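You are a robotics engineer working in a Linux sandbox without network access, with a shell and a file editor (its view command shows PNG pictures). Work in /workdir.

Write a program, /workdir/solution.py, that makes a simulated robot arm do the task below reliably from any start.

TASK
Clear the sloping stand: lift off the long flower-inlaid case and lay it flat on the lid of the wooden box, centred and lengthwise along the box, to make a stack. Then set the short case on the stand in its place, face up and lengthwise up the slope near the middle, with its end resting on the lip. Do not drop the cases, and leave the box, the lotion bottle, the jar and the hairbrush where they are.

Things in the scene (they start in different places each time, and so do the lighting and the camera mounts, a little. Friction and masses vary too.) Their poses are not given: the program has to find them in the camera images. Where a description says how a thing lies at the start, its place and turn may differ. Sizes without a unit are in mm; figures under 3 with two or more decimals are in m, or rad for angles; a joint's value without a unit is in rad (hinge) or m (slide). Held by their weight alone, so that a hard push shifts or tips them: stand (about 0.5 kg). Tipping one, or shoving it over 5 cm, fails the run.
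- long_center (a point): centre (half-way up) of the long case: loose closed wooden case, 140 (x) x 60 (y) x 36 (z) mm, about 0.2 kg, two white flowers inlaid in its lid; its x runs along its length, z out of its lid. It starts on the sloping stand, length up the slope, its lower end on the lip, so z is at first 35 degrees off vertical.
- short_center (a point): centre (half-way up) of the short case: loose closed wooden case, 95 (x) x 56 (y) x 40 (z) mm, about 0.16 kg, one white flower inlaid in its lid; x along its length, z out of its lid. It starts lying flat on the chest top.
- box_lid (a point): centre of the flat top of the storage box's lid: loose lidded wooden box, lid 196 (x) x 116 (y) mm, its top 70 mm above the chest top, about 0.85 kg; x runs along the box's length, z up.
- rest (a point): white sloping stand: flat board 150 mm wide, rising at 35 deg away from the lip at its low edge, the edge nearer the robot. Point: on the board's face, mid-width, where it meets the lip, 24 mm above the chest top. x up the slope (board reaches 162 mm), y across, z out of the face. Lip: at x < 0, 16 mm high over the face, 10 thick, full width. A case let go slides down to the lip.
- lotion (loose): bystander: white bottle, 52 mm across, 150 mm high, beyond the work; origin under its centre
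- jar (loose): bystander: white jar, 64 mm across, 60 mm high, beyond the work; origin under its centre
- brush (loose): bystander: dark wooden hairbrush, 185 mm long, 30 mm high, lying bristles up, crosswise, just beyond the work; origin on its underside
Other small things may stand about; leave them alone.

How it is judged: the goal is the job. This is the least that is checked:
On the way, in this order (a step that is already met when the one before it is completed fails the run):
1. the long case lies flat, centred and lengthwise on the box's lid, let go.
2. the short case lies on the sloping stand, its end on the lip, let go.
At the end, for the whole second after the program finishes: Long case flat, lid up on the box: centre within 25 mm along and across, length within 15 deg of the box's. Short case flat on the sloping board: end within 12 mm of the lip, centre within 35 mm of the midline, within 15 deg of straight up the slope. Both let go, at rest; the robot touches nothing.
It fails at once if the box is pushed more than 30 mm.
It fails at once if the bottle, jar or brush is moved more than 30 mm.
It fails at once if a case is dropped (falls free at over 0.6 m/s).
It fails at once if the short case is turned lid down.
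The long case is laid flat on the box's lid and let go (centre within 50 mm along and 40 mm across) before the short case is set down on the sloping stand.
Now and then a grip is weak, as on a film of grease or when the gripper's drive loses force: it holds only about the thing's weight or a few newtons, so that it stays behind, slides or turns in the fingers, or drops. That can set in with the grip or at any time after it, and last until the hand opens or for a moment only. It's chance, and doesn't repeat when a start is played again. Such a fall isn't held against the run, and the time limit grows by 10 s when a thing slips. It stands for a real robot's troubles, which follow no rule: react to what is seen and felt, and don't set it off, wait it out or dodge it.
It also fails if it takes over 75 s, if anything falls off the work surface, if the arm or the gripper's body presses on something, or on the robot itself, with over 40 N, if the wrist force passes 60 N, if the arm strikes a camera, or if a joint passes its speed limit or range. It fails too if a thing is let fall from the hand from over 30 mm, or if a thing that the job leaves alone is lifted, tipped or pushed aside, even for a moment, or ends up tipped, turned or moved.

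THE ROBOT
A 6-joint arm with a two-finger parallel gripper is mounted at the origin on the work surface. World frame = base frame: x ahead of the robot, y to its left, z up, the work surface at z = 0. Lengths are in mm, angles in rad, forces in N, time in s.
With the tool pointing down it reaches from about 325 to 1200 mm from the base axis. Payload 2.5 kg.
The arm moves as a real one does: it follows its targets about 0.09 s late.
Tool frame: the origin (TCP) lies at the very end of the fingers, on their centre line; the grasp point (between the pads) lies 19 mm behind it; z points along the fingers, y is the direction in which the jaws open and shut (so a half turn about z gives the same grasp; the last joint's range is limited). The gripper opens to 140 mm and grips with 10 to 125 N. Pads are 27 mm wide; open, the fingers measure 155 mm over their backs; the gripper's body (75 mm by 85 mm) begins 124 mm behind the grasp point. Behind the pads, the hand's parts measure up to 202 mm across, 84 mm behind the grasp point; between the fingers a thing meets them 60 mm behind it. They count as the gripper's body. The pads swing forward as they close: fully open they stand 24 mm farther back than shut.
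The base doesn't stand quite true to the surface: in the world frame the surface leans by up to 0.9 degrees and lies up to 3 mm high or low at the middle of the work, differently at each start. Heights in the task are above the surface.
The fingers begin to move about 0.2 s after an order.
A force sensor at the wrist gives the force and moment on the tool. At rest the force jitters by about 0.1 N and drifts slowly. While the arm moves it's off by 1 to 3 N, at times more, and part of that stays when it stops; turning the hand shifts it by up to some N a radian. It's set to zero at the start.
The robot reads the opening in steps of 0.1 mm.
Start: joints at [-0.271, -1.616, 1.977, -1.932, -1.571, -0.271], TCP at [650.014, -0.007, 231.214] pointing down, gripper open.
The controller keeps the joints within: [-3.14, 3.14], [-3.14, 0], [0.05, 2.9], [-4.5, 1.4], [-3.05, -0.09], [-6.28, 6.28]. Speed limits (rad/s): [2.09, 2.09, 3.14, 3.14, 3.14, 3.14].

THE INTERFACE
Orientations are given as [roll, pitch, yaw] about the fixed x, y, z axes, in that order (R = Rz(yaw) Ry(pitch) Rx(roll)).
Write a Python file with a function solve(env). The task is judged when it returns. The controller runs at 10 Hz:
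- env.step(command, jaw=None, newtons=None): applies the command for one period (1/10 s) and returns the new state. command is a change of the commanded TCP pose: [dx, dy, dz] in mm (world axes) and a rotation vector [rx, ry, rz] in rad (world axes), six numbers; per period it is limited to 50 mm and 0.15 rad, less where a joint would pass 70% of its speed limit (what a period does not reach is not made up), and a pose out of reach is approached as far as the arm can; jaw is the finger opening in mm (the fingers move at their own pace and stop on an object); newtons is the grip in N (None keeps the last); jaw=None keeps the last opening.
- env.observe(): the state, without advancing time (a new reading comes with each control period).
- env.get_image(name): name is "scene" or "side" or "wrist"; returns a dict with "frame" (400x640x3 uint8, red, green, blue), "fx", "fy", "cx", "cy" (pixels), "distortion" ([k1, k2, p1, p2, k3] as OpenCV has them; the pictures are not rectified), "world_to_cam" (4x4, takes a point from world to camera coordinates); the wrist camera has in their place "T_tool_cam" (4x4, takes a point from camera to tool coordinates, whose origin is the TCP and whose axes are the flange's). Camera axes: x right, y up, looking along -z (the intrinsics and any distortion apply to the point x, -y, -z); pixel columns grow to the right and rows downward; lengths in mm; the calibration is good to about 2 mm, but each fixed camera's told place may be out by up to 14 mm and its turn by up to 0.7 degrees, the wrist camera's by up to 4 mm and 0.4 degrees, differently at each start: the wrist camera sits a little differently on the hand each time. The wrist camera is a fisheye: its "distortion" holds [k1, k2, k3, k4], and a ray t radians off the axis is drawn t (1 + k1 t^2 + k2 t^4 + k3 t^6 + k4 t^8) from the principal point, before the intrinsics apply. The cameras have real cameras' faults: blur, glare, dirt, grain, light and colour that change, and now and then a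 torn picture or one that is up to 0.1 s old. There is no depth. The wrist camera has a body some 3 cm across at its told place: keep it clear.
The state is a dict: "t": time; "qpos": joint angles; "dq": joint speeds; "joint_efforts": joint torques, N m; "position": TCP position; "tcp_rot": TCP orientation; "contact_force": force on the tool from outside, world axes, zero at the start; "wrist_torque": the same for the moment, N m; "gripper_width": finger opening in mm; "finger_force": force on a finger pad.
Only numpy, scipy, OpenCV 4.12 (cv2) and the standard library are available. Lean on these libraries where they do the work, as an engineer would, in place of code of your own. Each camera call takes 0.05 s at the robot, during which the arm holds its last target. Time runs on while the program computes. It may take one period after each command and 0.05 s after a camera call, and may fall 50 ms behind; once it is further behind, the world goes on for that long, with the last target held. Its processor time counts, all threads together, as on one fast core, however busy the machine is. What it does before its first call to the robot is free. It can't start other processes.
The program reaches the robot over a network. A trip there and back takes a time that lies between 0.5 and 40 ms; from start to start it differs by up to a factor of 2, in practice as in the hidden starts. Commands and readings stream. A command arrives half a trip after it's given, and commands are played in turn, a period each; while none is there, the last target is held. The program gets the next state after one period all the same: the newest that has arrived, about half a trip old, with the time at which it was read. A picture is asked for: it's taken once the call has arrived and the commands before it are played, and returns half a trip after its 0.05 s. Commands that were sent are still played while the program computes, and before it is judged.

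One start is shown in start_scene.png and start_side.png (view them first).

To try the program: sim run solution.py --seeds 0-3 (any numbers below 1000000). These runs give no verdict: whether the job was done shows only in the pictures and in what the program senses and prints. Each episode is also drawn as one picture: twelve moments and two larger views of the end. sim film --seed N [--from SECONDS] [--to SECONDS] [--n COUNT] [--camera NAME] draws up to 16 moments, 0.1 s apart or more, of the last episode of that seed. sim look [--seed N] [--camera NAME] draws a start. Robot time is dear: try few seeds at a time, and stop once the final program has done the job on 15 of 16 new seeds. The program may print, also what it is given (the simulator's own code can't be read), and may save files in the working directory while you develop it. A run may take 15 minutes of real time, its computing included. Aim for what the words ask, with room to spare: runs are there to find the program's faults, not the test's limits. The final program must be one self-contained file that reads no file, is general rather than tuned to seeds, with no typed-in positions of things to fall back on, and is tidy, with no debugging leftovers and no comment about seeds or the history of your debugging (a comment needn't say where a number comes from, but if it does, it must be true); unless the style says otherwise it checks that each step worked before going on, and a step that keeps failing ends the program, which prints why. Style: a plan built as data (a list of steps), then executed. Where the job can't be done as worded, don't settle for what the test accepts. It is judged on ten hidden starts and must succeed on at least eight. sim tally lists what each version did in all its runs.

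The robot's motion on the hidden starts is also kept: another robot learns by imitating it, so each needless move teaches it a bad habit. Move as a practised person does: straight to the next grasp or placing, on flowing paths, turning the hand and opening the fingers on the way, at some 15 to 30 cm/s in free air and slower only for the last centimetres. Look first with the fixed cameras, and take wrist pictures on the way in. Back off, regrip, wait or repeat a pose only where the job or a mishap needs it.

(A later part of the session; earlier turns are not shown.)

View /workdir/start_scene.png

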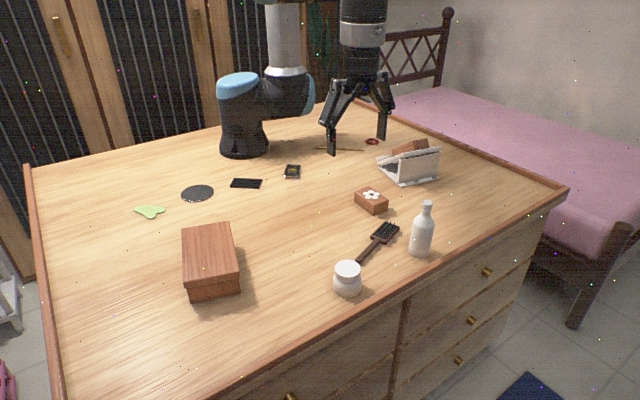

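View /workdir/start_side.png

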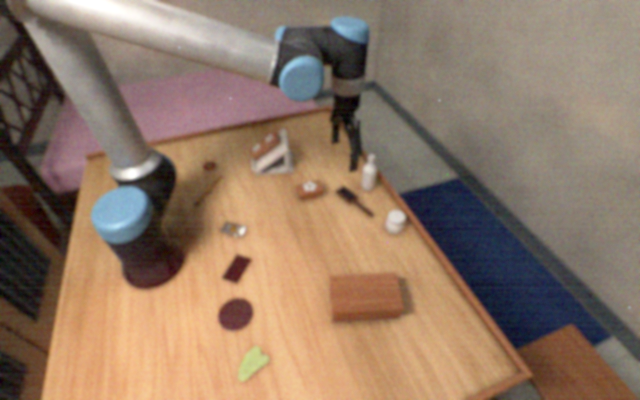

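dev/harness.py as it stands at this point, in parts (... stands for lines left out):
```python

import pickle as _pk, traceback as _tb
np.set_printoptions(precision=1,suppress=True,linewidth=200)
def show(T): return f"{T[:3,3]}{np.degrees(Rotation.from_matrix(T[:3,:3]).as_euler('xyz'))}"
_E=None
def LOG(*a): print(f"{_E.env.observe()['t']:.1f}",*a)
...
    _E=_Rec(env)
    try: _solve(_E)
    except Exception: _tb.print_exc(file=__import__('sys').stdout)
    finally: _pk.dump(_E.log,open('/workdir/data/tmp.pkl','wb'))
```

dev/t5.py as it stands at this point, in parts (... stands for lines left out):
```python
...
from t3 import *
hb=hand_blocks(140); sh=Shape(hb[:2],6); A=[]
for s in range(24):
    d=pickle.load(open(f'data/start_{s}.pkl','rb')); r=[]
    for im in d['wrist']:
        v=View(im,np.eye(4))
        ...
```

```bash
cd /workdir; cat > solution.py <<'E'
"""Stack the long case on the box, then set the short case on the sloping stand.

Things are found by matching edge models of their known shapes to the pictures: first over the
whole chest top with the fixed cameras, then finely with the wrist camera on the way in.
Lengths are in mm and angles in rad; poses are 4x4 matrices, in the world frame unless said.
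"""
import copy
import itertools
from collections import Counter, namedtuple

import cv2
import numpy as np
from scipy import ndimage
from scipy.interpolate import BPoly
from scipy.linalg import block_diag
from scipy.spatial.transform import Rotation

Step = namedtuple("Step", "action case support", defaults=(None, None))

PLAN = [
    Step("survey"),
    Step("pick", "long", "box"),
    Step("place", "long", "box"),
    Step("pick", "short", "stand"),
    Step("place", "short", "stand"),
    Step("withdraw"),
]
TRIES = 4               # failures of one step that end the program

PERIOD = 0.1
CRUISE = 260            # mm/s in free air
ACCEL = 600             # mm/s^2
TURN_RATE = 0.9         # rad/s
CREEP = 10              # mm/s when feeling for a support
MARGIN = 25             # kept from things in passing
GRIP_FORCE = 20         # N
PINCH = 19              # of the grasp point behind the finger tips
TIP_HEIGHT = 9          # of the finger tips over the underside of a case
OPENING_SPARE = 28      # opening beyond a case's width
LIP_GAP = 4             # between a case's end and the lip as it is set down
WORK_AREA = (240, 820), (-480, 480)
CHEST_AREA = (240, 960), (-480, 480)

cv2.setNumThreads(1)
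inv, norm, rad = np.linalg.inv, np.linalg.norm, np.radians
X, Y, Z = np.eye(3)


# ------------------------------------------------------------------------------------- geometry

def pose(p=(0, 0, 0), roll=0.0, pitch=0.0, yaw=0.0):
    T = np.eye(4)
    T[:3, :3] = Rotation.from_euler("xyz", [roll, pitch, yaw]).as_matrix()
    T[:3, 3] = p
    return T


def apply(T, points):
    return points @ T[:3, :3].T + T[:3, 3]


def moved(T, shift=(0, 0, 0), turn=(0, 0, 0)):
    """T shifted, and turned about its own origin by a rotation vector, both in world axes."""
    out = T.copy()
    out[:3, 3] += shift
    out[:3, :3] = Rotation.from_rotvec(turn).as_matrix() @ T[:3, :3]
    return out


def between(A, B):
    """The shift and turn that move A to B, as six numbers."""
    return np.r_[B[:3, 3] - A[:3, 3], Rotation.from_matrix(B[:3, :3] @ A[:3, :3].T).as_rotvec()]


def nudged(T, change):
    return moved(T, change[:3], change[3:])


def heading(T, direction):
    """T, or T turned end for end, whichever has its x axis along the direction."""
    return T if T[:3, 0] @ direction >= 0 else T @ pose(yaw=np.pi)


def grid(*axes):
    return np.stack(np.meshgrid(*axes, indexing="ij"), -1).reshape(-1, len(axes)).astype(float)


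def span(reach, step):
    n = int(np.ceil(reach / step))
    return np.arange(-n, n + 1) * step


def spread(shift, turn_deg, frame=np.eye(4)):
    """Covariance of a pose from standard deviations along and about a frame's axes."""
    R = block_diag(frame[:3, :3], frame[:3, :3])
    return R @ np.diag(np.r_[np.ones(3) * shift, np.ones(3) * rad(turn_deg)] ** 2) @ R.T


def block(xs, ys, zs, frame=np.eye(4)):
    """A cuboid, as (pose, half sizes), from its limits in a frame."""
    limits = np.array([xs, ys, zs], float)
    return frame @ pose(limits.mean(1)), np.ptp(limits, axis=1) / 2


def placed(T, blocks):
    return [(T @ frame, half) for frame, half in blocks]


def hidden(points, eye, blocks):
    """Which points a block hides from the eye."""
    out = np.zeros(len(points), bool)
    for T, half in blocks:
        start = ((points - T[:3, 3]) @ T[:3, :3]).T
        ray = ((eye - points) @ T[:3, :3]).T + 1e-9
        wall = np.copysign(half[:, None] - 0.05, ray)
        enter, leave = ((-wall - start) / ray).max(0), ((wall - start) / ray).min(0)
        out |= np.maximum(enter, 0) < np.minimum(leave, 1)
    return out


def distance(points, blocks):
    """Signed distance from each point to the nearest block."""
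    out = np.full(points.shape[:-1], np.inf)
    for T, half in blocks:
        q = np.abs((points - T[:3, 3]) @ T[:3, :3]) - half
        out = np.minimum(out, norm(np.maximum(q, 0), axis=-1) + np.minimum(q.max(-1), 0))
    return out


# --------------------------------------------------------------------------------------- shapes

def outline(blocks):
    corners = grid((-1, 1), (-1, 1), (-1, 1))
    edges = [np.array([a, b]) for a, b in itertools.combinations(corners, 2) if (a != b).sum() == 1]
    return [apply(T, edge * half) for T, half in blocks for edge in edges]


def arc(centre, radius, start=0.0, end=2 * np.pi):
    a = np.linspace(start, end, 33)
    return centre + radius * np.c_[np.cos(a), np.sin(a), 0 * a]


def sample(lines, step):
    """Points spaced evenly along polylines, and the lines' directions there."""
    points, directions = [], []
    for line in lines:
        s = np.r_[0, np.cumsum(norm(np.diff(line, axis=0), axis=1))]
        n = int(round(s[-1] / step))
        at = (np.arange(n) + 0.5) * s[-1] / max(n, 1)
        a, b = (np.column_stack([np.interp(at + d, s, c) for c in line.T]) for d in (-0.5, 0.5))
        points.append((a + b) / 2)
        directions.append(b - a)
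    return np.vstack(points), np.vstack(directions)


class Shape:
    """Solid blocks, and the lines that a camera sees on them, sampled coarsely and finely."""

    def __init__(self, blocks, lines, step):
        self.blocks = self.opaque = blocks
        self.lines = lines
        self.coarse, self.fine = sample(lines, step), sample(lines, step / 3)

    def stood(self, x, y, eye):
        return pose((x, y, 0))


class Turned(Shape):
    """A round upright thing, from its (radius, height) profile; its x is kept towards the eye."""

    def __init__(self, profile):
        r, z = np.array(profile, float).T
        lines = [np.c_[0 * r, side * r, z] for side in (-1, 1)]
        lines += [arc(z[-1] * Z, r[-1]), arc(z[0] * Z, r[0], -np.pi / 2, np.pi / 2)]
        blocks = [block((-a, a), (-a, a), (low, high)) for a, low, high in zip(r, z, z[1:])]
        super().__init__(blocks, lines, 10)
        self.opaque = []

    def stood(self, x, y, eye):
        return pose((x, y, 0), yaw=np.arctan2(eye[1] - y, eye[0] - x))


class Case(Shape):
    """A case about its centre, with five-petalled flowers on its lid."""

    def __init__(self, size, flower_xs, radius):
        self.half = np.array(size) / 2
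        blocks = [(np.eye(4), self.half)]
        centres = [np.array([x, 0, self.half[2] + 0.3]) for x in flower_xs]
        flowers = [arc(c, 0.3 * radius) for c in centres]
        for c, a in itertools.product(centres, np.arange(5) * 0.4 * np.pi):
            petal = c + 0.625 * radius * np.array([np.cos(a), np.sin(a), 0])
            flowers.append(arc(petal, 0.375 * radius, a - 1.7, a + 1.7))
        super().__init__(blocks, outline(blocks) + flowers, 12)
        self.flowers = Shape(blocks, flowers, 12)
        self.rough = Shape(blocks, outline(blocks) + [arc(c, 0.88 * radius) for c in centres], 13)
        self.surface = grid(np.linspace(-1, 1, 7), (-1, 0, 1), (-1, 1)) * self.half


FACES = {"box": pose((0, 0, 70)), "stand": pose((0, 0, 24), pitch=-rad(35))}   # in their frames
LONG_ON_STAND = FACES["stand"] @ pose((70, 0, 18))
BOX_BLOCKS = [block((-98, 98), (-58, 58), (54, 70)), block((-95, 95), (-55, 55), (0, 54))]
STAND_BLOCKS = [block((-10, 162), (-75, 75), (-11, 0), FACES["stand"]),        # board
                block((-10, 0), (-75, 75), (0, 16), FACES["stand"]),           # lip
                block((-12, 152), (-75, 75), (0, 3)),                          # foot
                block((122, 134), (-75, 75), (3, 96))]                         # prop
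LOW_CLUTTER = block((-1500, 1500), (-1500, 1500), (-100, 30))                  # up to the brush

# What the wrist camera is fitted to, and what the fixed cameras are searched for.
SHAPES = {
    "long": Case((140, 60, 36), (-35, 35), 19.8),
    "short": Case((95, 56, 40), (0,), 24.5),
    "box": Shape(BOX_BLOCKS, outline([block((-97.5, 97.5), (-57.5, 57.5), (70, 70))]), 15),
    "stand": Shape(STAND_BLOCKS, outline(STAND_BLOCKS), 22),
    "bottle": Turned([(26, 0), (26, 95), (12, 118), (12, 150)]),
    "jar": Turned([(32, 0), (32, 40), (30, 60)]),
}
LOADED_STAND = Shape(
    STAND_BLOCKS + placed(LONG_ON_STAND, SHAPES["long"].blocks),
    outline(STAND_BLOCKS) + [apply(LONG_ON_STAND, line) for line in SHAPES["long"].rough.lines], 24)


def stances(yaws_deg, base=np.eye(4)):
    return [base @ pose(yaw=rad(a)) for a in yaws_deg]


HALF_TURN = range(-90, 90, 10)
SURVEY = [
    ("box", Shape(BOX_BLOCKS, outline(BOX_BLOCKS), 22), stances(HALF_TURN), WORK_AREA),
    ("stand", LOADED_STAND, stances(range(-56, 57, 8)), WORK_AREA),
    ("bottle", SHAPES["bottle"], stances([0]), CHEST_AREA),
    ("jar", SHAPES["jar"], stances([0]), CHEST_AREA),
    ("short", SHAPES["short"].rough, stances(HALF_TURN, pose(20 * Z)), WORK_AREA),
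]


def fallen_stances():
    """The ways a fallen case may lie lid up: flat on something, or leaning."""
    bases = [pose(z * Z) for z in (19, 55, 89)]
    for tilt, ways, heights in ((17, 6, (35, 70)), (35, 10, (55, 90))):
        for z, a in itertools.product(heights, np.linspace(0, 2 * np.pi, ways, endpoint=False)):
            bases.append(moved(pose(z * Z), turn=rad(tilt) * (np.cos(a) * Y + np.sin(a) * X)))
    return [T for base in bases for T in stances(range(-90, 90, 12), base)]


FALLEN = fallen_stances()


def hand_blocks(opening):
    """What the gripper hides, in the tool frame: the two pads first, then links and body."""
    w = opening / 2
    swing = np.arcsin((w - 5) / 100)
    back = 100 * (1 - np.cos(swing))
    pads = [block((-13.5, 13.5), (side * w, side * (w + 7.5)), (-65 - back, -back))
            for side in (-1, 1)]
    links = [block((-16, 16), (-side * 4, side * 38), (0, 98),
                   pose((0, side * 13, -165), roll=-side * swing)) for side in (-1, 1)]
    return pads + links + [block((-31, 31), (-43, 43), (-230, -176))]


def hand_points(opening):
    """Points over the outside of the gripper and its camera, in the tool frame."""
    w = opening / 2
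    profile = [(14, w + 8, -4), (14, w + 8, -25), (14, w + 10, -48), (14, w + 22, -68),
               (16, w + 34, -85), (18, w + 33, -108), (20, w + 20, -130), (38, 43, -145)]
    signs = grid((-1, 0, 1), (-1, 1), [1])
    return np.vstack([signs * p for p in profile] + [grid((50, 88), (0, 40), [-205])])


# --------------------------------------------------------------------------------------- vision

COLOUR_MIX = np.array([[0.33, 0.33, 0.33], [2, -2, 0], [-1, 0, 1]], "f4")   # light, red, blue
GOOD_FIT = 0.3


class View:
    """One picture, its camera model, and a map of the direction of its edges."""

    def __init__(self, image, tool=None, velocity=np.zeros(6)):
        self.tool, self.velocity = tool, velocity
        to_cam = image["world_to_cam"] if tool is None else inv(tool @ image["T_tool_cam"])
        self.to_cam = np.diag([1.0, -1, -1, 1]) @ to_cam
        self.eye = inv(to_cam)[:3, 3]
        self.focal = np.array([image["fx"], image["fy"]])
        self.centre = np.array([image["cx"], image["cy"]])
        self.k = np.asarray(image["distortion"])
        self.size = np.array(image["frame"].shape[1::-1])
        self.rgb = cv2.GaussianBlur(cv2.medianBlur(image["frame"], 3).astype("f4"), (0, 0), 0.8)
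        colour = cv2.transform(cv2.log(self.rgb + 8), COLOUR_MIX)
        gx, gy = (cv2.Sobel(colour, -1, *d, scale=1 / 8) for d in ((1, 0), (0, 1)))
        xx, yy, xy = (cv2.transform(g, np.ones((1, 3), "f4")) for g in (gx * gx, gy * gy, gx * gy))
        energy = xx + yy
        clutter = cv2.resize(cv2.blur(np.sqrt(energy[::4, ::4]), (15, 15)), tuple(self.size))
        scale = energy + 1.5 * clutter ** 2 + 1e-6
        self.edges = cv2.GaussianBlur(cv2.merge([(xx - yy) / scale, 2 * xy / scale]), (0, 0), 1.5)

    def softened(self):
        view = copy.copy(self)
        view.edges = cv2.GaussianBlur(self.edges, (0, 0), 2.5)
        return view

    def project(self, points):
        cam = apply(self.to_cam, points)
        xy, z, k = cam[..., :2], cam[..., 2:], self.k
        if self.tool is not None:
            r = norm(xy, axis=-1, keepdims=True) + 1e-9
            t = np.arctan2(r, z)
            xy = xy / r * t * np.polyval([*k[::-1], 1], t * t)
        else:
            xy = xy / z
            q = np.minimum((xy * xy).sum(-1, keepdims=True), 1.5)
            tangential = k[[3, 2]]
            gain = np.polyval([k[4], k[1], k[0], 1], q) + 2 * (xy @ tangential)[..., None]
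            xy = xy * gain + q * tangential
        return xy * self.focal + self.centre

    def linearise(self, points, along):
        """The points' pixels, then how they move per mm along the line and along x, y and z."""
        uv = self.project(np.stack([points, points + along, points + X, points + Y, points + Z]))
        uv[1:] -= uv[0]
        return uv

    def sees(self, points, blocks):
        uv = self.project(points)
        return ((uv > 3) & (uv < self.size - 4)).all(1) & ~hidden(points, self.eye, blocks)

    def doubt(self, point):
        """Covariance that a wrist picture's mounting and unknown age add to a pose at the point."""
        drift = self.velocity.copy()
        drift[:3] += np.cross(drift[3:], point - self.tool[:3, 3])
        return spread(1.5, 0.4) + np.outer(drift, drift) * 0.03 ** 2


def match(view, shape, poses, shifts, blocks=(), fine=False):
    """How well the shape's edges agree with the picture, for every pose and shift of it."""
    p, d = shape.fine if fine else shape.coarse
    poses = np.asarray(poses)
    R, origin = poses[:, :3, :3], poses[:, :3, 3]
    points = (p @ R.transpose(0, 2, 1) + origin[:, None]).reshape(-1, 3)
    along = (d @ R.transpose(0, 2, 1)).reshape(-1, 3)
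    eyes = np.repeat(np.einsum("kji,kj->ki", R, view.eye - origin), len(p), 0)
    facing = ~hidden(np.tile(p, (len(poses), 1)), eyes, shape.opaque)
    seen = np.flatnonzero(facing)
    seen = seen[view.sees(points[seen], blocks)]
    if len(seen) == 0:
        return np.zeros((len(poses), len(shifts)))
    uv = view.linearise(points[seen], along[seen]).astype("f4")
    terms = np.c_[np.ones(len(shifts)), shifts].astype("f4").T
    columns, rows = (uv[[0, 2, 3, 4], :, i].T @ terms for i in (0, 1))
    cos, sin = cv2.split(cv2.remap(view.edges, columns, rows, cv2.INTER_NEAREST))
    (tu, tv), length = uv[1].T, norm(uv[1], axis=1) + 1e-6
    weight = np.equal.outer(np.arange(len(poses)), seen // len(p)).astype("f4")
    share = weight.sum(1) / np.maximum(facing.reshape(len(poses), -1).sum(1), 1)
    weight *= (np.minimum(2.5 * share, 1) / (weight @ length + 1e-6))[:, None].astype("f4")
    return (weight * ((tv * tv - tu * tu) / length)) @ cos - (weight * (2 * tu * tv / length)) @ sin


def agreement(view, shape, T, blocks=()):
    return match(view, shape, [T], np.zeros((1, 3)), blocks, fine=True)[0, 0]


def search(view, shape, poses, shifts, blocks=()):
    score = match(view, shape, poses, shifts, blocks)
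    k, m = np.unravel_index(score.argmax(), score.shape)
    return moved(poses[k], shifts[m])


def nearest_edges(view, pixels, normals, reach):
    """Offset to the best edge along each normal, in pixels, and how far to trust it."""
    offsets = np.arange(-reach - 2, reach + 3)
    across = (pixels[:, None] + offsets[:, None] * normals[:, None]).astype("f4")
    profile = cv2.remap(view.rgb, across, None, cv2.INTER_LINEAR)
    contrast = (profile[:, 2:] - profile[:, :-2]) / (profile.mean(1, keepdims=True) + 8)
    strength = norm(contrast @ COLOUR_MIX.T, axis=2)
    inner = strength[:, 1:-1]
    peak = (inner >= strength[:, :-2]) & (inner >= strength[:, 2:])
    k = (inner * peak * np.exp(-0.5 * (offsets[2:-2] / reach) ** 2)).argmax(1)
    rows = np.arange(len(k))
    a, b, c = (strength[rows, k + i] for i in range(3))
    offset = k - reach + np.clip((a - c) / (2 * (a - 2 * b + c) - 1e-9), -0.5, 0.5)
    return offset, 0.4 * peak[rows, k] * b * b / (b * b + (0.5 * np.median(b)) ** 2 + 1e-6)


def align(view, shape, T, prior, cov, blocks=()):
    """Pull the shape's edges onto the picture's, from T. Returns the pose and its covariance."""
    hessian = stiffness = inv(cov)
    p, d = shape.fine
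    for reach in (6, 4, 3, 2):
        points = apply(T, p)
        seen = view.sees(points, placed(T, shape.opaque) + list(blocks))
        if seen.sum() < 12:
            break
        uv = view.linearise(points[seen], d[seen] @ T[:3, :3].T)
        normals = uv[1, :, ::-1] * [-1, 1] / (norm(uv[1], axis=1, keepdims=True) + 1e-9)
        gradient = (uv[2:] * normals).sum(-1).T
        J = np.c_[gradient, np.cross(points[seen] - T[:3, 3], gradient)]
        miss, trust = nearest_edges(view, uv[0], normals, reach)
        change, strain = np.zeros(6), between(prior, T)
        for _ in range(4):
            weighted = J.T * (trust / (1 + ((miss - J @ change) * 3 / reach) ** 2))
            hessian = weighted @ J + stiffness
            change = np.linalg.solve(hessian, weighted @ miss - stiffness @ strain)
        T = nudged(T, change)
    return T, inv(hessian)


def sweep(views, shape, stands, area, taken, blocks=()):
    """For each way of standing, its best place in the area as (score, x, y, stance), best first."""
    step, n = 8, 15
    offsets = span(step * (n // 2), step)
    xs, ys = (np.arange(low + offsets[-1], high + offsets[-1], step * n) for low, high in area)
    shifts = grid(offsets, offsets, [0])
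    places = grid(*((v[:, None] + offsets).ravel() for v in (xs, ys)))
    ranked = []
    for batch in np.array_split(np.asarray(stands), len(stands) // 30 + 1):
        maps = [np.block([[match(view, shape, shape.stood(x, y, view.eye) @ batch, shifts, blocks)
                           .reshape(-1, n, n) for y in ys] for x in xs]) for view in views]
        if len(views) > 1:      # the cameras may disagree by a cell or two
            maps = [ndimage.maximum_filter(m, (1, size, size)) for m in maps for size in (3, 5)]
        free = {z: distance(np.c_[places, np.full(len(places), max(z, 20))], taken) > 8
                for z in set(batch[:, 2, 3])}
        for stance, scores in zip(batch, np.mean(maps, axis=0)):
            scores = scores.ravel() * free[stance[2, 3]]
            ranked.append((scores.max(), *places[scores.argmax()], stance))
    return sorted(ranked, key=lambda entry: -entry[0])


def spot(views, shape, stands, area, taken):
    """Where the fixed cameras between them put a shape, and how well it matches."""
    score, x, y, stance = sweep(views, shape, stands, area, taken)[0]
    near, centre, changes = grid(span(24, 3), span(24, 3), [0]), pose((x, y, 0)) @ stance, []
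    for view in views:
        T = shape.stood(x, y, view.eye) @ stance
        turned = [moved(T, turn=a * Z) for a in span(rad(9), rad(3))]
        changes.append(between(T, search(view, shape, turned, near)))
    return nudged(centre, np.mean(changes, axis=0)), score


class Thing:
    """A shape with an estimated pose."""

    def __init__(self, shape, T, cov):
        self.shape, self.T, self.cov = shape, T, cov

    @property
    def blocks(self):
        return placed(self.T, self.shape.blocks)

    def track(self, view, blocks):
        """Fit it in a wrist picture, as far afield as it is in doubt, and blend the result in."""
        total = self.cov + view.doubt(self.T[:3, 3])
        sigma = np.sqrt(np.diag(total))
        shifts = grid(*(span(min(3 * s + 4, 42), 2.5) for s in sigma[:2]),
                      span(min(max(sigma[2] - 2, 0) * 3, 10), 5))
        ends = (0, np.pi) if isinstance(self.shape, Case) else (0,)
        poses = [moved(self.T, turn=a * Z) @ pose(yaw=end)
                 for a in span(min(2.5 * sigma[5], rad(15)), rad(3)) for end in ends]
        start = search(view, self.shape, poses, shifts, blocks)
        prior = heading(self.T, start[:3, 0])
        T, left = align(view, self.shape, start, prior, total, blocks)
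        if agreement(view, self.shape, T, blocks) < GOOD_FIT:
            return False
        gain = self.cov @ inv(total)
        self.T = nudged(prior, gain @ between(prior, T))
        self.cov = self.cov - gain @ (total - left) @ gain.T
        return True


# --------------------------------------------------------------------------------------- motion

def tool_pose(state):
    return pose(state["position"], *state["tcp_rot"])


def way_out(tool):
    """The steepest way up that stays in the plane between the jaws."""
    up = Z - tool[2, 1] * tool[:3, 1]
    return up / norm(up)


class Path:
    """A flowing path: straight up, over the obstacles in the shortest arch, and straight down."""

    def __init__(self, start, goal, rise, fall, body, obstacles):
        self.start, self.goal = start, goal
        self.turn = between(start, goal)[3:]
        heights, best = (30, 55, 85, 120, 170), np.inf
        for up, down in itertools.product(heights if rise else (0, 55, 120), heights):
            points, s, turned = self.arch(rise, fall, up, down)
            if s[-1] >= best:
                continue
            k = np.searchsorted(s, np.arange(0, s[-1], 20))
            R = Rotation.from_rotvec(turned[k, None] * self.turn).as_matrix() @ start[:3, :3]
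            gap = distance(body @ R.transpose(0, 2, 1) + points[k, None], obstacles).min(1)
            aside = np.minimum(*(norm(points[k, :2] - end[:2], axis=1) for end in points[[0, -1]]))
            shortfall = np.maximum(np.minimum(MARGIN, aside) - gap, 0)
            cost = s[-1] + 15 * (shortfall * np.minimum(aside / 10, 1)).sum()
            if cost < best:
                best, self.points, self.s, self.turned = cost, points, s, turned

    def arch(self, rise, fall, up, down):
        """Points along the path, the way travelled and the share of the turn done at each."""
        first, last = self.start[:3, 3], self.goal[:3, 3]
        leave, enter = way_out(self.start), way_out(self.goal)
        a, b = first + rise * leave, last + fall * enter
        level = (b - a) * [1, 1, 0]
        width = norm(level) + 1e-6
        up, down = (h * min(width / 80, 1) for h in (up, down))
        lead = [level * min(1 / 3, (1.3 * h + 20) / width) for h in (up, down)]
        controls = np.array([a, a + up * leave, a + up * leave + lead[0],
                             b + down * enter - lead[1], b + down * enter, b])
        curve = BPoly(controls[:, None], [0, 1])(np.linspace(0, 1, 80))
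        points = np.vstack([np.linspace(first, a, 16)[:-1], curve, np.linspace(b, last, 16)[1:]])
        points = points[-95:] if rise == 0 else points
        s = np.r_[0, np.cumsum(norm(np.diff(points, axis=0), axis=1) + 1e-6)]
        u = np.clip((s - rise) / (s[-16] - rise), 0, 1)
        return points, s, u * u * (3 - 2 * u)

    def ticks(self, end_speed, braking):
        """The pose for each control period, with the way still to go."""
        ds = np.diff(self.s)
        direction = np.diff(self.points, axis=0) / ds[:, None]
        bend = np.r_[0, norm(np.diff(direction, axis=0), axis=1) / ds[1:], 0] + 1e-9
        twist = np.r_[np.diff(self.turned) / ds, 0] * norm(self.turn) + 1e-9
        speed = np.minimum.reduce([np.clip(np.sqrt(1.5 * ACCEL / bend), 60, CRUISE),
                                   TURN_RATE / twist, 40 + 5 * self.s,
                                   end_speed + braking * (self.s[-1] - self.s)])
        speed = np.sqrt((speed ** 2 + 2 * ACCEL * np.abs(self.s[:, None] - self.s)).min(1))
        t = np.r_[0, np.cumsum(2 * ds / (speed[1:] + speed[:-1]))]
        for now in np.linspace(0, t[-1], int(np.ceil(t[-1] / PERIOD)) + 1)[1:]:
            p = np.array([np.interp(now, t, c) for c in self.points.T])
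            turn = np.interp(now, t, self.turned) * self.turn
            yield (moved(self.start, p - self.start[:3, 3], turn),
                   self.s[-1] - np.interp(now, t, self.s))


class Robot:
    """The arm, the gripper and the cameras."""

    def __init__(self, env):
        self.env = env
        self.state = self.previous = env.observe()
        self.target, self.command = self.tool, np.zeros(6)
        self.mount = np.eye(4)
        self.forces = [self.state["contact_force"]] * 9

    @property
    def tool(self):
        return tool_pose(self.state)

    @property
    def width(self):
        return self.state["gripper_width"]

    @property
    def blocks(self):
        return placed(self.tool, hand_blocks(self.width))

    @property
    def push(self):
        """The force on the tool beyond its recent level."""
        return self.forces[-1] - np.median(self.forces[:-2], axis=0)

    def step(self, target=None, jaw=None):
        target = self.target if target is None else target
        self.previous, self.command = self.state, between(self.target, target)
        self.state = self.env.step(self.command, jaw=jaw, newtons=GRIP_FORCE)
        self.target = target
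        self.forces = self.forces[1:] + [np.asarray(self.state["contact_force"])]

    def follow(self, path, goal, end_speed=25, braking=2.8, jaw=None):
        """Run the path, bending it towards goal() as that moves. Yields the way still to go."""
        bend = np.zeros(6)
        for T, left in path.ticks(end_speed, braking):
            while True:
                gap = between(path.goal, goal()) - bend
                size = norm(gap[:3]) + 100 * norm(gap[3:])
                bend += gap * min(0.6, 9 / (size + 1e-9))
                self.step(nudged(T, bend), jaw)
                yield left
                if left > 55 or size < 3 + left / 4:
                    break

    def glide(self, goal, jaw=None):
        """A short straight move that starts and ends gently."""
        start, change = self.target, between(self.target, goal)
        seconds = 1.57 * max(norm(change[:3]) / (0.8 * CRUISE), norm(change[3:]) / TURN_RATE)
        for phase in np.linspace(0, np.pi, int(seconds / PERIOD) + 3)[1:]:
            self.step(nudged(start, change * (1 - np.cos(phase)) / 2), jaw)

    def brake(self):
        command = self.command
        for share in (0.5, 0.15, 0):
            self.step(nudged(self.target, share * command))

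    def ease_off(self):
        """Stop pressing: make the pose that the arm has reached its target."""
        self.step(self.tool)

    def await_fingers(self):
        for count in range(12):
            self.step()
            if count and abs(self.width - self.previous["gripper_width"]) < 3:
                return

    def fixed_views(self):
        return [View(self.env.get_image(name)) for name in ("scene", "side")]

    def wrist_view(self):
        self.state = self.env.observe()
        elapsed = max(self.state["t"] - self.previous["t"], PERIOD)
        velocity = between(tool_pose(self.previous), self.tool) / elapsed
        image = dict(self.env.get_image("wrist"))
        image["T_tool_cam"] = self.mount @ image["T_tool_cam"]
        return View(image, self.tool, velocity)

    def calibrate_wrist(self):
        """Correct the wrist camera's told place by where it sees the finger pads."""
        view, blocks = self.wrist_view(), hand_blocks(self.width)
        pads, links = Shape(blocks[:2], outline(blocks[:2]), 6), placed(view.tool, blocks[2:])
        T = search(view, pads, [view.tool], grid(span(6, 1), span(6, 1), span(4, 2)), links)
        T, _ = align(view, pads, T, view.tool, spread(2.5, 0.2), links)
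        if agreement(view, pads, T, links) > GOOD_FIT:
            self.mount = inv(T) @ view.tool @ self.mount


# -------------------------------------------------------------------------------------- the job

class Mishap(Exception):
    """A step did not work."""


def lean_of(grip):
    """How far the hand leans on a case, about the jaws' axis, towards its camera's side."""
    return np.arctan2(-grip[2, 0], -grip[2, 2])


class Job:
    def __init__(self, env):
        self.robot = Robot(env)
        self.things = {}
        self.ground = {}        # points on the chest top, under things that were measured closely
        self.seated = set()     # cases that lie where they belong
        self.grip = None        # the tool's pose in the frame of the case that it holds
        self.origin = None      # where that case was picked up

    def obstacles(self, *skip):
        return [b for name, thing in self.things.items() if name not in skip for b in thing.blocks]

    def track(self, name, view):
        blocks = self.robot.blocks + self.obstacles(name, "bottle", "jar")
        return self.things[name].track(view, blocks)

    def holds(self, name):
        return self.grip is not None and abs(self.robot.width - 2 * SHAPES[name].half[1]) < 6

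    # ---- knowing where things are

    def survey(self, _):
        """Find everything with the fixed cameras."""
        views = self.robot.fixed_views()
        self.robot.calibrate_wrist()
        self.things = {}
        for name, shape, stands, area in SURVEY:
            T, score = spot(views, shape, stands, area, self.obstacles())
            if score < 0.17 and not isinstance(shape, Turned):
                raise Mishap(f"the fixed cameras do not show the {name}")
            self.things[name] = Thing(SHAPES[name], T, spread((8, 8, 3.5), (0.5, 0.5, 4)))
        self.things["long"] = Thing(SHAPES["long"], self.things["stand"].T @ LONG_ON_STAND,
                                    spread((10, 15, 4), (0.6, 0.6, 4)))

    def ground_height(self, p):
        """Height of the slightly leaning chest top at p, and its variance."""
        known = list(self.ground.values())
        rows = np.array([[1, q[0] - np.mean(WORK_AREA[0]), q[1]] for q in [p, *known]])
        cov = rows @ np.diag([2.5, 0.008, 0.008]) ** 2 @ rows.T
        gain = np.linalg.solve(cov[1:, 1:] + 1.5 ** 2 * np.eye(len(known)), cov[1:, 0])
        return gain @ [q[2] for q in known], cov[0, 0] - gain @ cov[1:, 0]

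    def note_ground(self, name):
        """Take the chest top's height from this thing and pass it on to those not yet measured."""
        if name in self.ground:
            return
        self.ground[name] = self.things[name].T[:3, 3].copy()
        for other, lift in (("box", 0), ("short", SHAPES["short"].half[2])):
            thing = self.things[other]
            if other not in self.ground:
                height, variance = self.ground_height(thing.T[:3, 3])
                thing.T[2, 3] = height + lift
                thing.cov[2, :] = thing.cov[:, 2] = 0
                thing.cov[2, 2] = variance

    def measure_stand(self, view):
        """The long case starts flush on the lip, so it gives all but the stand's midline."""
        stand = self.things["stand"]
        stand.T = self.things["long"].T @ inv(LONG_ON_STAND)
        stand.cov = spread((1, 14, 1), 0.5, stand.T)
        self.track("stand", view)
        self.note_ground("stand")

    def seat(self, name, support):
        """Where the case is to be set down; without a support, where it was picked up."""
        if support is None:
            return self.origin
        half = SHAPES[name].half
        along = half[0] + LIP_GAP if support == "stand" else 0
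        return self.things[support].T @ FACES[support] @ pose((along, 0, half[2]))

    def is_seated(self, name, support):
        seat = self.seat(name, support)
        error = between(np.eye(4), heading(inv(seat) @ self.things[name].T, X))
        if support == "stand":
            error[0] += LIP_GAP
        limits = [8 if support == "stand" else 14, 16, 12, rad(8), rad(8), rad(8)]
        return bool((np.abs(error) < limits).all())

    def see_held(self, name, view):
        """Check how the case sits in the fingers. Returns whether it has slid or turned."""
        case, blocks, axes = self.things[name], self.robot.blocks, view.tool[:3, :3]
        expected, loose = view.tool @ inv(self.grip), spread((12, 2, 12), (1.5, 15, 1.5), view.tool)
        poses = [moved(expected, turn=a * axes[:, 1]) for a in span(rad(77), rad(7))]
        shifts = grid(span(30, 2), [0], np.arange(-10, 33, 6)) @ axes.T
        start = search(view, case.shape, poses, shifts, blocks)
        fits = [align(view, case.shape, expected, expected, spread(1, 0.5), blocks)[0],
                align(view, case.shape, start, start, loose, blocks)[0]]
        firm, free = (agreement(view, case.shape, T, blocks) for T in fits)
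        change = between(expected, fits[1])
        slid = (free > max(GOOD_FIT, firm + 0.04)
                and (norm(change[:3]) > 5 or norm(change[3:]) > rad(5)))
        case.T = fits[1] if slid else expected
        self.grip = inv(case.T) @ view.tool
        return slid

    def hunt(self, name, view):
        """Search a wrist picture for a case lying lid up in any way. Returns its pose or None."""
        shape, blocks = SHAPES[name], self.robot.blocks
        x, y = view.tool[:2, 3]
        area = (x - 176, x + 176), (y - 176, y + 176)
        near, fits = grid(span(9, 3), span(9, 3), (-10, 0, 10)), []
        ranked = sweep([view.softened()], shape.rough, FALLEN, area, self.obstacles("long", "short"))
        for _, x, y, stance in ranked[:16]:
            poses = [pose((x, y, 0)) @ T for T in stances((-4, 0, 4, 176, 180, 184), stance)]
            T = search(view, shape, poses, near, blocks)
            for _ in range(2):
                T, _ = align(view, shape, T, T, spread(10, 8), blocks)
            if agreement(view, shape.flowers, T, blocks) > 0.35:
                fits.append((agreement(view, shape, T, blocks), T))
        score, T = max(fits, key=lambda fit: fit[0], default=(0, None))
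        return T if score > GOOD_FIT else None

    def rest_on_face(self, name, T):
        """Record a found case, flat on the chest top, the lid or the board if it seems to be."""
        case = self.things[name]
        case.T, case.cov = T, spread(6, 5)
        faces = [pose(self.ground_height(T[:3, 3])[0] * Z)]
        faces += [self.things[support].T @ face for support, face in FACES.items()]
        for face in faces:
            local = inv(face) @ T
            if local[2, 2] > np.cos(rad(7)) and abs(local[2, 3] - case.shape.half[2]) < 12:
                yaw = np.arctan2(local[1, 0], local[0, 0])
                case.T = face @ pose((*local[:2, 3], case.shape.half[2]), yaw=yaw)
                case.cov = spread((6, 6, 3), (1.5, 1.5, 4), face)

    def find(self, step):
        """After a mishap, open the hand and find the case again."""
        robot, name = self.robot, step.case
        case, self.grip = self.things[name], None
        spot_xy = case.T[:2, 3]
        robot.step(jaw=max(robot.width, 2 * case.shape.half[1] + OPENING_SPARE))
        robot.await_fingers()
        if robot.tool[2, 3] < spot_xy.size * 0 + case.T[2, 3] + 40:
            robot.glide(moved(robot.target, 60 * way_out(robot.target)))
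        yaw = np.arctan2(robot.tool[1, 0], robot.tool[0, 0])
        robot.glide(pose((*spot_xy, 210), np.pi, 0, yaw), jaw=140)
        robot.await_fingers()
        view = robot.wrist_view()
        T = self.hunt(name, view)
        if T is None:
            flat = stances(HALF_TURN, pose(case.shape.half[2] * Z))
            case.T, _ = spot(robot.fixed_views(), case.shape.rough, flat, CHEST_AREA,
                             self.obstacles(name))
            raise Mishap(f"the {name} case is not to be seen lying lid up")
        self.rest_on_face(name, T)
        for other in ("stand", "box", "short"):
            if other != name:
                self.things[other].cov += spread((6, 6, 0), (0, 0, 3))
                self.track(other, view)
        if self.is_seated(name, step.support):
            self.seated.add(name)

    # ---- picking up

    def choose_grip(self, name, T):
        """The tool's pose on the case at T, and the opening, that best clear the neighbours.

        The hand leans a little on the case, which shares the slope between picking and placing
        and keeps the elbow from folding tight at a stand close to the base.
        """
        half = SHAPES[name].half
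        underside = apply(T, -half * Z)
        obstacles = [b for b in self.obstacles(name) if distance(underside, [b]) > 12]
        options = []
        for lean, along, spare in itertools.product((15, 0, 28), (0, -10, 10), (OPENING_SPARE, 18)):
            pinch = pose((along, 0, TIP_HEIGHT + PINCH - half[2]), np.pi, rad(lean))
            grip, opening = pinch @ pose(PINCH * Z), 2 * half[1] + spare
            tool = T @ grip
            descent = np.arange(0, 81, 20)[:, None, None] * way_out(tool)
            gap = distance(apply(tool, hand_points(opening)) + descent, obstacles).min()
            steep = max(np.degrees(np.arccos(min(-tool[2, 2], 1))) - 36, 0)
            merit = min(gap, 16) - abs(lean - 15) / 8 - abs(along) / 5 + spare / 5 - steep / 2
            options.append((merit, grip, opening))
        return max(options, key=lambda option: option[0])[1:]

    def pick(self, step):
        robot, name = self.robot, step.case
        case = self.things[name]
        forward = heading(case.T, X)[:3, 0].copy()
        grip, opening = self.choose_grip(name, heading(case.T, forward))

        def goal():
            return heading(case.T, forward) @ grip

        rise = 35 if robot.tool[2, 3] < 190 else 0
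        path = Path(robot.target, goal(), rise, 65, hand_points(opening),
                    self.obstacles() + [LOW_CLUTTER])
        marks = [110, 64]
        for left in robot.follow(path, goal, jaw=opening):
            if norm(robot.push) > (8 if left < 50 else 14):
                robot.ease_off()
                raise Mishap(f"the hand met something on its way to the {name} case")
            if marks and left < marks[0]:
                marks = [mark for mark in marks if mark <= left]
                if not self.track(name, robot.wrist_view()) and not marks:
                    robot.step()
                    robot.step()
                    if not self.track(name, robot.wrist_view()):
                        raise Mishap(f"the wrist camera does not show the {name} case")
        robot.step(jaw=0)
        view = robot.wrist_view()
        case.cov += spread(2, 0.5)
        self.track(name, view)
        if "stand" not in self.ground:
            self.measure_stand(view)
        robot.await_fingers()
        held = inv(robot.tool) @ case.T
        held[1, 3] = 0
        self.grip, self.origin = inv(held), case.T
        if not self.holds(name) or robot.state["finger_force"] < GRIP_FORCE / 2:
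            raise Mishap(f"the fingers have no firm hold of the {name} case")

    # ---- setting down

    def carry(self, name, support):
        """Take the held case to its seat and lower it until it is felt to touch."""
        robot, case = self.robot, self.things[name]
        lean = lean_of(self.grip)
        if support == "stand" and not rad(-8) < lean < rad(55):
            raise Mishap(f"the {name} case has turned too far in the fingers to go on the stand")
        # A case that hangs steeply is lowered until its support turns it flat in the fingers.
        excess = 0 if support == "stand" else lean - np.clip(lean, rad(-30), rad(35))
        righting = pose(-PINCH * Z) @ pose(pitch=excess) @ pose(PINCH * Z)
        touch, braking = (10, 0.8) if excess else (3, 2.8)

        def goal():
            return moved(heading(self.seat(name, support) @ self.grip @ righting,
                                 self.seat(name, support)[:3, 0] * forward), 2 * Z)

        def check_hold():
            if not self.holds(name):
                case.T = robot.tool @ inv(self.grip)
                robot.brake()
                raise Mishap(f"the {name} case slipped out of the fingers")

        forward = np.sign(self.seat(name, support)[0, 0])
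        body = np.vstack([hand_points(robot.width), apply(inv(self.grip), case.shape.surface)])
        path = Path(robot.target, goal(), 20, 45, body, self.obstacles(name) + [LOW_CLUTTER])
        marks = [path.s[-1] - 45, 46, 20] if path.s[-1] > 130 else [46, 20]
        for left in robot.follow(path, goal, CREEP, braking):
            check_hold()
            if left < 15 and robot.push[2] > touch:
                return
            if norm(robot.push) > 9 + touch:
                robot.ease_off()
                raise Mishap(f"the {name} case met something on its way")
            if marks and left < marks[0]:
                marks = [mark for mark in marks if mark <= left]
                view = robot.wrist_view()
                if self.see_held(name, view) and not excess:
                    robot.brake()
                    raise Mishap(f"the {name} case has shifted in the fingers")
                if support and left < 50:
                    self.track(support, view)
        for _ in range(18):
            robot.step(moved(robot.target, -CREEP * PERIOD * Z))
            check_hold()
            if robot.push[2] > touch:
                return
        raise Mishap(f"the {name} case was not felt to touch down")

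    def release(self, name):
        robot, case = self.robot, self.things[name]
        case.T, case.cov, self.grip = robot.tool @ inv(self.grip), spread(4, 3), None
        robot.step(robot.tool, jaw=robot.width + OPENING_SPARE)
        robot.await_fingers()

    def place(self, step):
        name, support = step.case, step.support
        case, base = self.things[name], self.things[support]
        base.cov += spread((2, 2, 0), (0, 0, 1))
        self.carry(name, support)
        self.release(name)
        height_error = case.T[2, 3] - self.seat(name, support)[2, 3]
        if support == "box" and abs(height_error) < 10:
            base.T[2, 3] += height_error
            self.note_ground("box")
        for _ in range(2):
            view = self.robot.wrist_view()
            base.cov += spread((3, 3, 0), (0, 0, 1))
            self.track(support, view)
            if self.track(name, view) and self.is_seated(name, support):
                self.seated.add(name)
                return
        raise Mishap(f"the {name} case does not lie as it should on the {support}")

    def put_back(self, step):
        self.carry(step.case, None)
        self.release(step.case)

    def withdraw(self, _):
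        self.robot.glide(moved(self.robot.target, 80 * Z))

    # ---- when a step fails

    def remedy(self, step):
        """The steps that take the place of one that failed."""
        def steps(*actions):
            return [step._replace(action=action) for action in actions]

        if step.action in ("survey", "find"):
            return [step]
        if step.action == "pick":
            return steps("find", "pick")
        if not self.holds(step.case):
            return steps("find", "pick", "place") if step.action == "place" else []
        self.robot.step()
        self.see_held(step.case, self.robot.wrist_view())
        if step.action == "place" and step.support == "stand" and not rad(-8) < lean_of(self.grip) < rad(55):
            return steps("put_back", "find", "pick", "place")
        return [step]


def solve(env):
    job, todo, failures = Job(env), list(PLAN), Counter()
    while todo:
        step = todo.pop(0)
        if step.case in job.seated:
            continue
        try:
            getattr(job, step.action)(step)
        except Mishap as mishap:
            failures[step] += 1
            if failures[step] >= TRIES:
                print(f"Stopped after {TRIES} failures of '{step.action}': {mishap}")
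                return
            print(f"{step.action}: {mishap}; recovering")
            todo[:0] = job.remedy(step)
    print("Done: the long case is on the box and the short case on the stand")
E
python3 - <<'E'
s=open('/workdir/solution.py').read()
def R(a,b):
    global s
    assert a in s,a
    s=s.replace(a,b)
R('''        spot_xy = case.T[:2, 3]
''','')
R('spot_xy.size * 0 + ','')
R('pose((*spot_xy, 210)','pose((*case.T[:2, 3], 210)')
R('''        def goal():
            return moved(heading(self.seat(name, support) @ self.grip @ righting,
                                 self.seat(name, support)[:3, 0] * forward), 2 * Z)
''','''        def goal():
            return moved(self.seat(name, support) @ end @ self.grip @ righting, 2 * Z)
''')
R('''        forward = np.sign(self.seat(name, support)[0, 0])
''','''        end = pose(yaw=0 if (self.seat(name, support) @ self.grip)[1, 1] < 0 else np.pi)
''')
R('''        lean = lean_of(self.grip)
        if support == "stand" and not rad(-8) < lean < rad(55):
            raise Mishap(f"the {name} case has turned too far in the fingers to go on the stand")
''','''        lean = lean_of(self.grip)
''')
R('''        if step.action == "place" and step.support == "stand" and not rad(-8) < lean_of(self.grip) < rad(55):
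''','''        awkward = not rad(-8) < lean_of(self.grip) < rad(55)
        if step.action == "place" and step.support == "stand" and awkward:
''')
open('/workdir/solution.py','w').write(s)
E
cat > dev/harness.py <<'E'

import pickle as _pk, traceback as _tb, sys as _sys
np.set_printoptions(precision=1,suppress=True,linewidth=200)
def show(T): return f"{T[:3,3]}{np.degrees(Rotation.from_matrix(T[:3,:3]).as_euler('xyz'))}"
_E=None
def LOG(*a): print(f"{_E.t:.1f}",*a)
class _Rec:
    def __init__(s,env): s.env=env; s.log=[]; s.t=0; s.held=0; s.grips=0; s.jaw=None; s.over=0; s.w=0
    def observe(s): r=s.env.observe(); s.log.append(('obs',r)); s.t=r['t']; return r
    def step(s,c,jaw=None,newtons=None):
        if jaw is not None:
            if jaw==0 and s.jaw!=0: s.grips+=1; s.held=0
            s.jaw=jaw
        s.held+=1; j=jaw
        for g,k,extra,n in FAULT:
            if s.grips==g and s.jaw==0:
                if s.held==k: j=s.w+extra; LOG('INJECT')
                if s.held==k+n: j=0
        r=s.env.step(c,jaw=j,newtons=newtons); s.log.append(('step',r,np.array(c),jaw)); s.t=r['t']; s.w=r['gripper_width']; return r
    def get_image(s,n):
        st=s.env.observe(); r=s.env.get_image(n); s.log.append(('img',st,n,r)); return r
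_ag=agreement; _sc=[]
def agreement(*a,**k):
    r=_ag(*a,**k); _sc.append(round(float(r),2)); return r
def _wrap(o,n,f):
    old=getattr(o,n)
    def new(*a,**k):
        _sc.clear(); r=old(*a,**k); f(r,*a); return r
    setattr(o,n,new)
_spot=spot
def spot(*a):
    r=_spot(*a); LOG('spot',show(r[0]),round(r[1],2)); return r
_wrap(Job,'track',lambda r,j,n,v:LOG('track',n,r,_sc,show(j.things[n].T)))
_wrap(Job,'see_held',lambda r,j,n,v:LOG('held',n,r,_sc,show(inv(j.grip))))
_wrap(Job,'hunt',lambda r,j,n,v:LOG('HUNT',n,r is not None and show(r),_sc))
_wrap(Job,'choose_grip',lambda r,j,n,T:LOG('grip',round(np.degrees(lean_of(r[0]))),r[0][:3,3],r[1]))
_wrap(Job,'carry',lambda r,j,n,s:LOG('touch',j.robot.push,(j.robot.tool@inv(j.grip))[:3,3]-j.seat(n,s)[:3,3]))
_wrap(Job,'is_seated',lambda r,j,n,s:LOG('SEATED',n,r,show(heading(inv(j.seat(n,s))@j.things[n].T,X))))
_solve=solve
def solve(env):
    global _E
    _E=_Rec(env)
    try: _solve(_E)
    except Exception: _tb.print_exc(file=_sys.stdout)
    finally: _pk.dump(_E.log,open('/workdir/data/tmp.pkl','wb'))
E
cat > dev/go.sh <<'E'
cd /workdir; (cat solution.py; echo "FAULT=[${FAULT}]"; cat dev/harness.py) > dev/run.py
for s in "$@"; do rm -f data/tmp.pkl; sim run dev/run.py --seeds $s | grep -v -e '1 run' -e printed; mv data/tmp.pkl data/run_$s.pkl; done
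E
cat > dev/t7.py <<'E'
import sys,pickle,time,glob; sys.path.insert(0,'.')
from solution import *
np.set_printoptions(precision=0,suppress=True,linewidth=200)
for s in range(24):
    d=pickle.load(open(f'data/start_{s}.pkl','rb')); V=[View(d[n][0]) for n in('scene','side')]; tk=[]; line=f'{s:2d}'; t0=time.process_time()
    for name,shape,st,area in SURVEY:
        T,sc=spot(V,shape,st,area,tk)
        s2=sweep(V,shape,st,area,tk+[(T,np.array([45,45,200.]))])[0][0]
        tk+=placed(T,SHAPES[name].blocks); line+=f' |{name} {T[0,3]:.0f} {T[1,3]:4.0f} {sc:.2f}/{s2:.2f}'
    print(line,round(time.process_time()-t0,1))
E
export OMP_NUM_THREADS=1 OPENBLAS_NUM_THREADS=1; python3 dev/t7.py; bash dev/go.sh 3 8
```

```text
 0 |box 512  350 0.38/0.26 |stand 516 -272 0.42/0.20 |bottle 787  160 0.33/0.17 |jar 768 -102 0.40/0.26 |short 568   75 0.37/0.31 1.8
 1 |box 546 -288 0.57/0.27 |stand 347  296 0.34/0.24 |bottle 789   94 0.35/0.18 |jar 764  -52 0.37/0.27 |short 542  106 0.37/0.31 1.7
 2 |box 629  308 0.44/0.25 |stand 480 -194 0.43/0.22 |bottle 812  111 0.21/0.17 |jar 758 -111 0.40/0.33 |short 505   22 0.37/0.31 1.6
 3 |box 470 -296 0.42/0.23 |stand 300  338 0.31/0.21 |bottle 752   90 0.28/0.17 |jar 800 -106 0.38/0.31 |short 624  -72 0.38/0.29 1.7
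 4 |box 524  339 0.36/0.22 |stand 517 -328 0.42/0.23 |bottle 770   99 0.36/0.19 |jar 770  -29 0.40/0.24 |short 438   68 0.39/0.33 1.7
 5 |box 570 -346 0.50/0.25 |stand 385  376 0.28/0.22 |bottle 804  106 0.28/0.16 |jar 761  -44 0.28/0.27 |short 480   99 0.39/0.22 1.6
 6 |box 530  214 0.43/0.25 |stand 547 -260 0.36/0.21 |bottle 811   94 0.28/0.16 |jar 792 -101 0.38/0.30 |short 475  -21 0.39/0.33 1.6
 7 |box 582 -340 0.44/0.22 |stand 358  220 0.38/0.26 |bottle 771  124 0.35/0.17 |jar 796 -117 0.36/0.20 |short 571   43 0.33/0.29 1.6
 8 |box 578  316 0.35/0.22 |stand 405 -392 0.36/0.22 |bottle 798   69 0.31/0.18 |jar 786 -106 0.33/0.25 |short 616 -125 0.37/0.27 1.5
 9 |box 490 -278 0.51/0.22 |stand 464  378 0.35/0.24 |bottle 754   78 0.31/0.17 |jar 774  -76 0.40/0.31 |short 480   92 0.40/0.27 1.6
10 |box 468  275 0.44/0.25 |stand 454 -363 0.47/0.24 |bottle 808  117 0.32/0.18 |jar 794  -86 0.42/0.28 |short 627   99 0.35/0.31 1.6
11 |box 472  226 0.37/0.22 |stand 360 -381 0.45/0.22 |bottle 758   62 0.39/0.19 |jar 798  -66 0.40/0.28 |short 486   78 0.38/0.33 1.6
12 |box 564 -381 0.55/0.25 |stand 504  216 0.33/0.22 |bottle 804  120 0.42/0.20 |jar 802  -46 0.45/0.26 |short 437  -93 0.35/0.26 1.7
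13 |box 464 -220 0.48/0.27 |stand 454  334 0.37/0.24 |bottle 788   56 0.29/0.15 |jar 756  -94 0.43/0.27 |short 460   52 0.39/0.30 1.7
14 |box 492 -381 0.45/0.29 |stand 422  344 0.33/0.21 |bottle 786  115 0.38/0.20 |jar 788 -100 0.42/0.25 |short 624   70 0.35/0.26 1.9
15 |box 500  267 0.37/0.26 |stand 424 -292 0.47/0.22 |bottle 779  100 0.40/0.20 |jar 794 -136 0.41/0.24 |short 488  -48 0.41/0.31 1.7
16 |box 464 -186 0.43/0.27 |stand 532  313 0.35/0.24 |bottle 817   78 0.42/0.20 |jar 782  -84 0.41/0.27 |short 590  122 0.37/0.22 1.7
17 |box 520  288 0.40/0.21 |stand 514 -372 0.39/0.21 |bottle 795   67 0.31/0.15 |jar 763  -98 0.35/0.34 |short 510   30 0.37/0.26 1.7
18 |box 435 -352 0.52/0.27 |stand 608  303 0.31/0.22 |bottle 776   74 0.34/0.18 |jar 794  -80 0.40/0.26 |short 563   66 0.37/0.29 1.7
19 |box 600 -186 0.50/0.23 |stand 332  258 0.35/0.23 |bottle 776   90 0.45/0.23 |jar 804 -142 0.45/0.26 |short 520   54 0.41/0.32 1.8
20 |box 446 -292 0.51/0.28 |stand 476  308 0.39/0.20 |bottle 787   12 0.40/0.17 |jar 800 -119 0.41/0.28 |short 574 -110 0.39/0.28 1.7
21 |box 510  245 0.39/0.23 |stand 532 -280 0.34/0.21 |bottle 626   26 0.35/0.18 |jar 747  -61 0.35/0.26 |short 632  -76 0.30/0.27 1.8
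22 |box 594 -252 0.50/0.24 |stand 424  230 0.39/0.25 |bottle 786   10 0.24/0.16 |jar 800  -92 0.36/0.28 |short 425  -80 0.40/0.29 1.8
23 |box 536  251 0.46/0.24 |stand 572 -237 0.43/0.22 |bottle 795   72 0.32/0.18 |jar 786  -88 0.36/0.25 |short 458   56 0.41/0.28 1.8
seed 3: ran (20.6 s, 0.99 s of it while the program computed)
  peaks (forces smoothed over 0.04 s; joint_speed as a share of its limit): {'wrist_N': 12.72, 'joint_speed': 0.43}
    0.1 spot [ 470.5 -296.5    0. ][  0.   0. -23.] 0.43
    0.1 spot [300.5 338.5   0. ][0. 0. 5.] 0.31
    0.1 spot [750.5  86.5   0. ][0. 0. 0.] 0.28
    0.1 spot [ 799.5 -106.     0. ][0.  0.  1.5] 0.38
    0.1 spot [623.5 -72.5  20. ][ 0.   0.  24.5] 0.38
    0.1 grip 15 [-4.9 -0.  -8.4] 88.0
    3.1 track long True [0.33] [345.2 348.5  74.2][ -0.2 -35.2   4.8]
    3.6 track long True [0.6] [337.1 358.1  72.4][ -0.  -35.6   4.1]
    4.6 track long True [0.58] [335.9 359.9  70.5][ -0.  -35.7   3.5]
    4.6 track stand True [0.63] [289.8 362.6  -8.7][ 0.1 -0.4  3.5]
    5.4 held long False [0.55, 0.55] [ 0.7 -0.  -7.8][179.8  15.1   0.5]
    8.2 held long False [0.45, 0.46] [ 0.7 -0.  -7.8][179.8  15.1   0.5]
    8.2 track box True [0.55] [ 467.4 -291.7   -5.2][ -0.    0.1 -22.2]
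    8.6 held long False [0.44, 0.44] [ 0.7 -0.  -7.8][179.8  15.1   0.5]
    8.6 track box True [0.58] [ 466.1 -293.    -5.7][ -0.    0.  -22.2]
    9.9 touch [-0.8 -0.6  5.6] [ 0.  -0.  -2.9]
    10.4 track box True [0.55] [ 464.4 -293.4   -8.3][ -0.1  -0.  -21.9]
    10.4 track long True [0.52] [ 465.7 -292.9   79.6][  0.7   0.7 -21.9]
    10.4 SEATED long True [ 1.   0.8 -0.1][0.8 0.7 0. ]
    10.4 grip 15 [ -4.9  -0.  -10.4] 84.0
    12.0 track short True [0.35] [612.3 -66.8  13.5][-0.   0.  18.5]
    12.4 track short True [0.52] [614.9 -62.1  12.9][ 0.  -0.  19.9]
    13.3 track short True [0.51] [614.9 -63.9  13.3][ 0.1 -0.3 20.8]
    14.1 held short False [0.5, 0.48] [  1.3  -0.  -11.4][179.8  15.3  -0.9]
    16.4 held short False [0.52, 0.57] [  1.3  -0.  -11.4][179.8  15.3  -0.9]
    16.4 track stand True [0.74] [289.9 363.2  -8.5][ 0.2 -0.4  3.6]
    16.8 held short False [0.54, 0.53] [  1.3  -0.  -11.4][179.8  15.3  -0.9]
    16.8 track stand True [0.73] [290.2 363.   -8.3][ 0.2 -0.3  3.6]
    17.9 touch [-4.  -1.1  6.4] [-0.2 -0.1 -1.1]
    18.4 track stand True [0.7] [291.2 362.5  -8.1][ 0.3 -0.2  3.9]
    18.4 track short True [0.56] [317.1 364.2  58.5][ -0.2 -37.1   3.5]
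    18.4 SEATED short True [-5.7  0.2 -0.1][-0.6 -1.9 -0.1]
    Done: the long case is on the box and the short case on the stand
seed 3 drawn, picture: /workdir/pics/film_39_3.png
seed 8: ran (20.62 s, 0.88 s of it while the program computed)
  peaks (forces smoothed over 0.04 s; joint_speed as a share of its limit): {'wrist_N': 21.19, 'joint_speed': 0.38}
    0.1 spot [577.5 315.5   0. ][ 0.  0. 10.] 0.35
    0.1 spot [ 405. -392.    0.][ 0.  0. 11.] 0.36
    0.1 spot [800.  69.   0.][ 0.   0.  -4.5] 0.31
    0.1 spot [ 785.5 -106.     0. ][0. 0. 9.] 0.33
    0.1 spot [ 616. -125.   20.][  0.    0.  -18.5] 0.37
    0.1 grip 15 [-4.9 -0.  -8.4] 88.0
    2.9 track long True [0.42] [ 448. -374.   78.][ -0.1 -35.1   9.4]
    3.4 track long True [0.61] [ 444.3 -382.    76.7][ -0.3 -35.    9.9]
    4.2 track long True [0.62] [ 444.  -382.6   76.8][ -1.  -34.4  10.2]
    4.2 track stand True [0.69] [ 395.4 -381.3   -1.5][-0.8  0.6  9.8]
    5.1 held long False [0.59, 0.59] [ 2.2 -0.  -9.4][179.4  14.5  -0.3]
    8.1 held long False [0.48, 0.47] [ 2.2 -0.  -9.4][179.4  14.5  -0.3]
    8.1 track box True [0.53] [565.3 337.9   0.3][-0.2  0.2 11.5]
    8.7 held long False [0.48, 0.48] [ 2.2 -0.  -9.4][179.4  14.5  -0.3]
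    8.7 track box True [0.57] [565.4 340.8  -1.4][-0.2  0.3 11.5]
    10.0 touch [-2.2 -0.6 17.7] [ 0.2  0.  -2.5]
    10.5 track box True [0.58] [565.2 342.   -4. ][-0.1  0.3 11.5]
    10.5 track long True [0.52] [566.2 340.5  84.5][-1.4  1.3 11.6]
    10.5 SEATED long True [ 0.2 -1.9  0.5][-1.2  1.   0.1]
    10.5 grip 15 [ -4.9  -0.  -10.4] 84.0
    12.8 track short True [0.32] [ 606.2 -114.    18.5][ -0.    0.1 -17.2]
    13.2 track short True [0.38] [ 604.8 -109.3   18.8][  0.    0.  -16.8]
    14.1 track short True [0.44] [ 603.6 -109.2   16.1][  0.1   0.1 -16.7]
    14.9 held short False [0.4, 0.41] [ 1.5 -0.  -8.2][-180.    14.9   -0.1]
    16.5 held short False [0.44, 0.46] [ 1.5  0.  -8.2][-180.    14.9   -0.1]
    16.5 track stand True [0.74] [ 395.1 -381.1   -1.4][-0.8  0.6  9.6]
    16.9 held short False [0.45, 0.48] [ 1.5  0.  -8.2][-180.    14.9   -0.1]
    16.9 track stand True [0.75] [ 395.3 -380.9   -1.2][-0.8  0.7  9.6]
    17.9 touch [-2.3  0.2  3.3] [-0.1  0.1 -0. ]
    18.4 track stand True [0.74] [ 395.8 -380.5   -1.1][-0.8  0.7  9.6]
    18.4 track short True [0.52] [ 422.9 -375.8   64.5][ -2.  -32.5  10.7]
    18.4 SEATED short True [-5.6 -0.8 -0.9][-0.8  1.8  0.5]
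    Done: the long case is on the box and the short case on the stand
seed 8 drawn, picture: /workdir/pics/film_40_8.png
```

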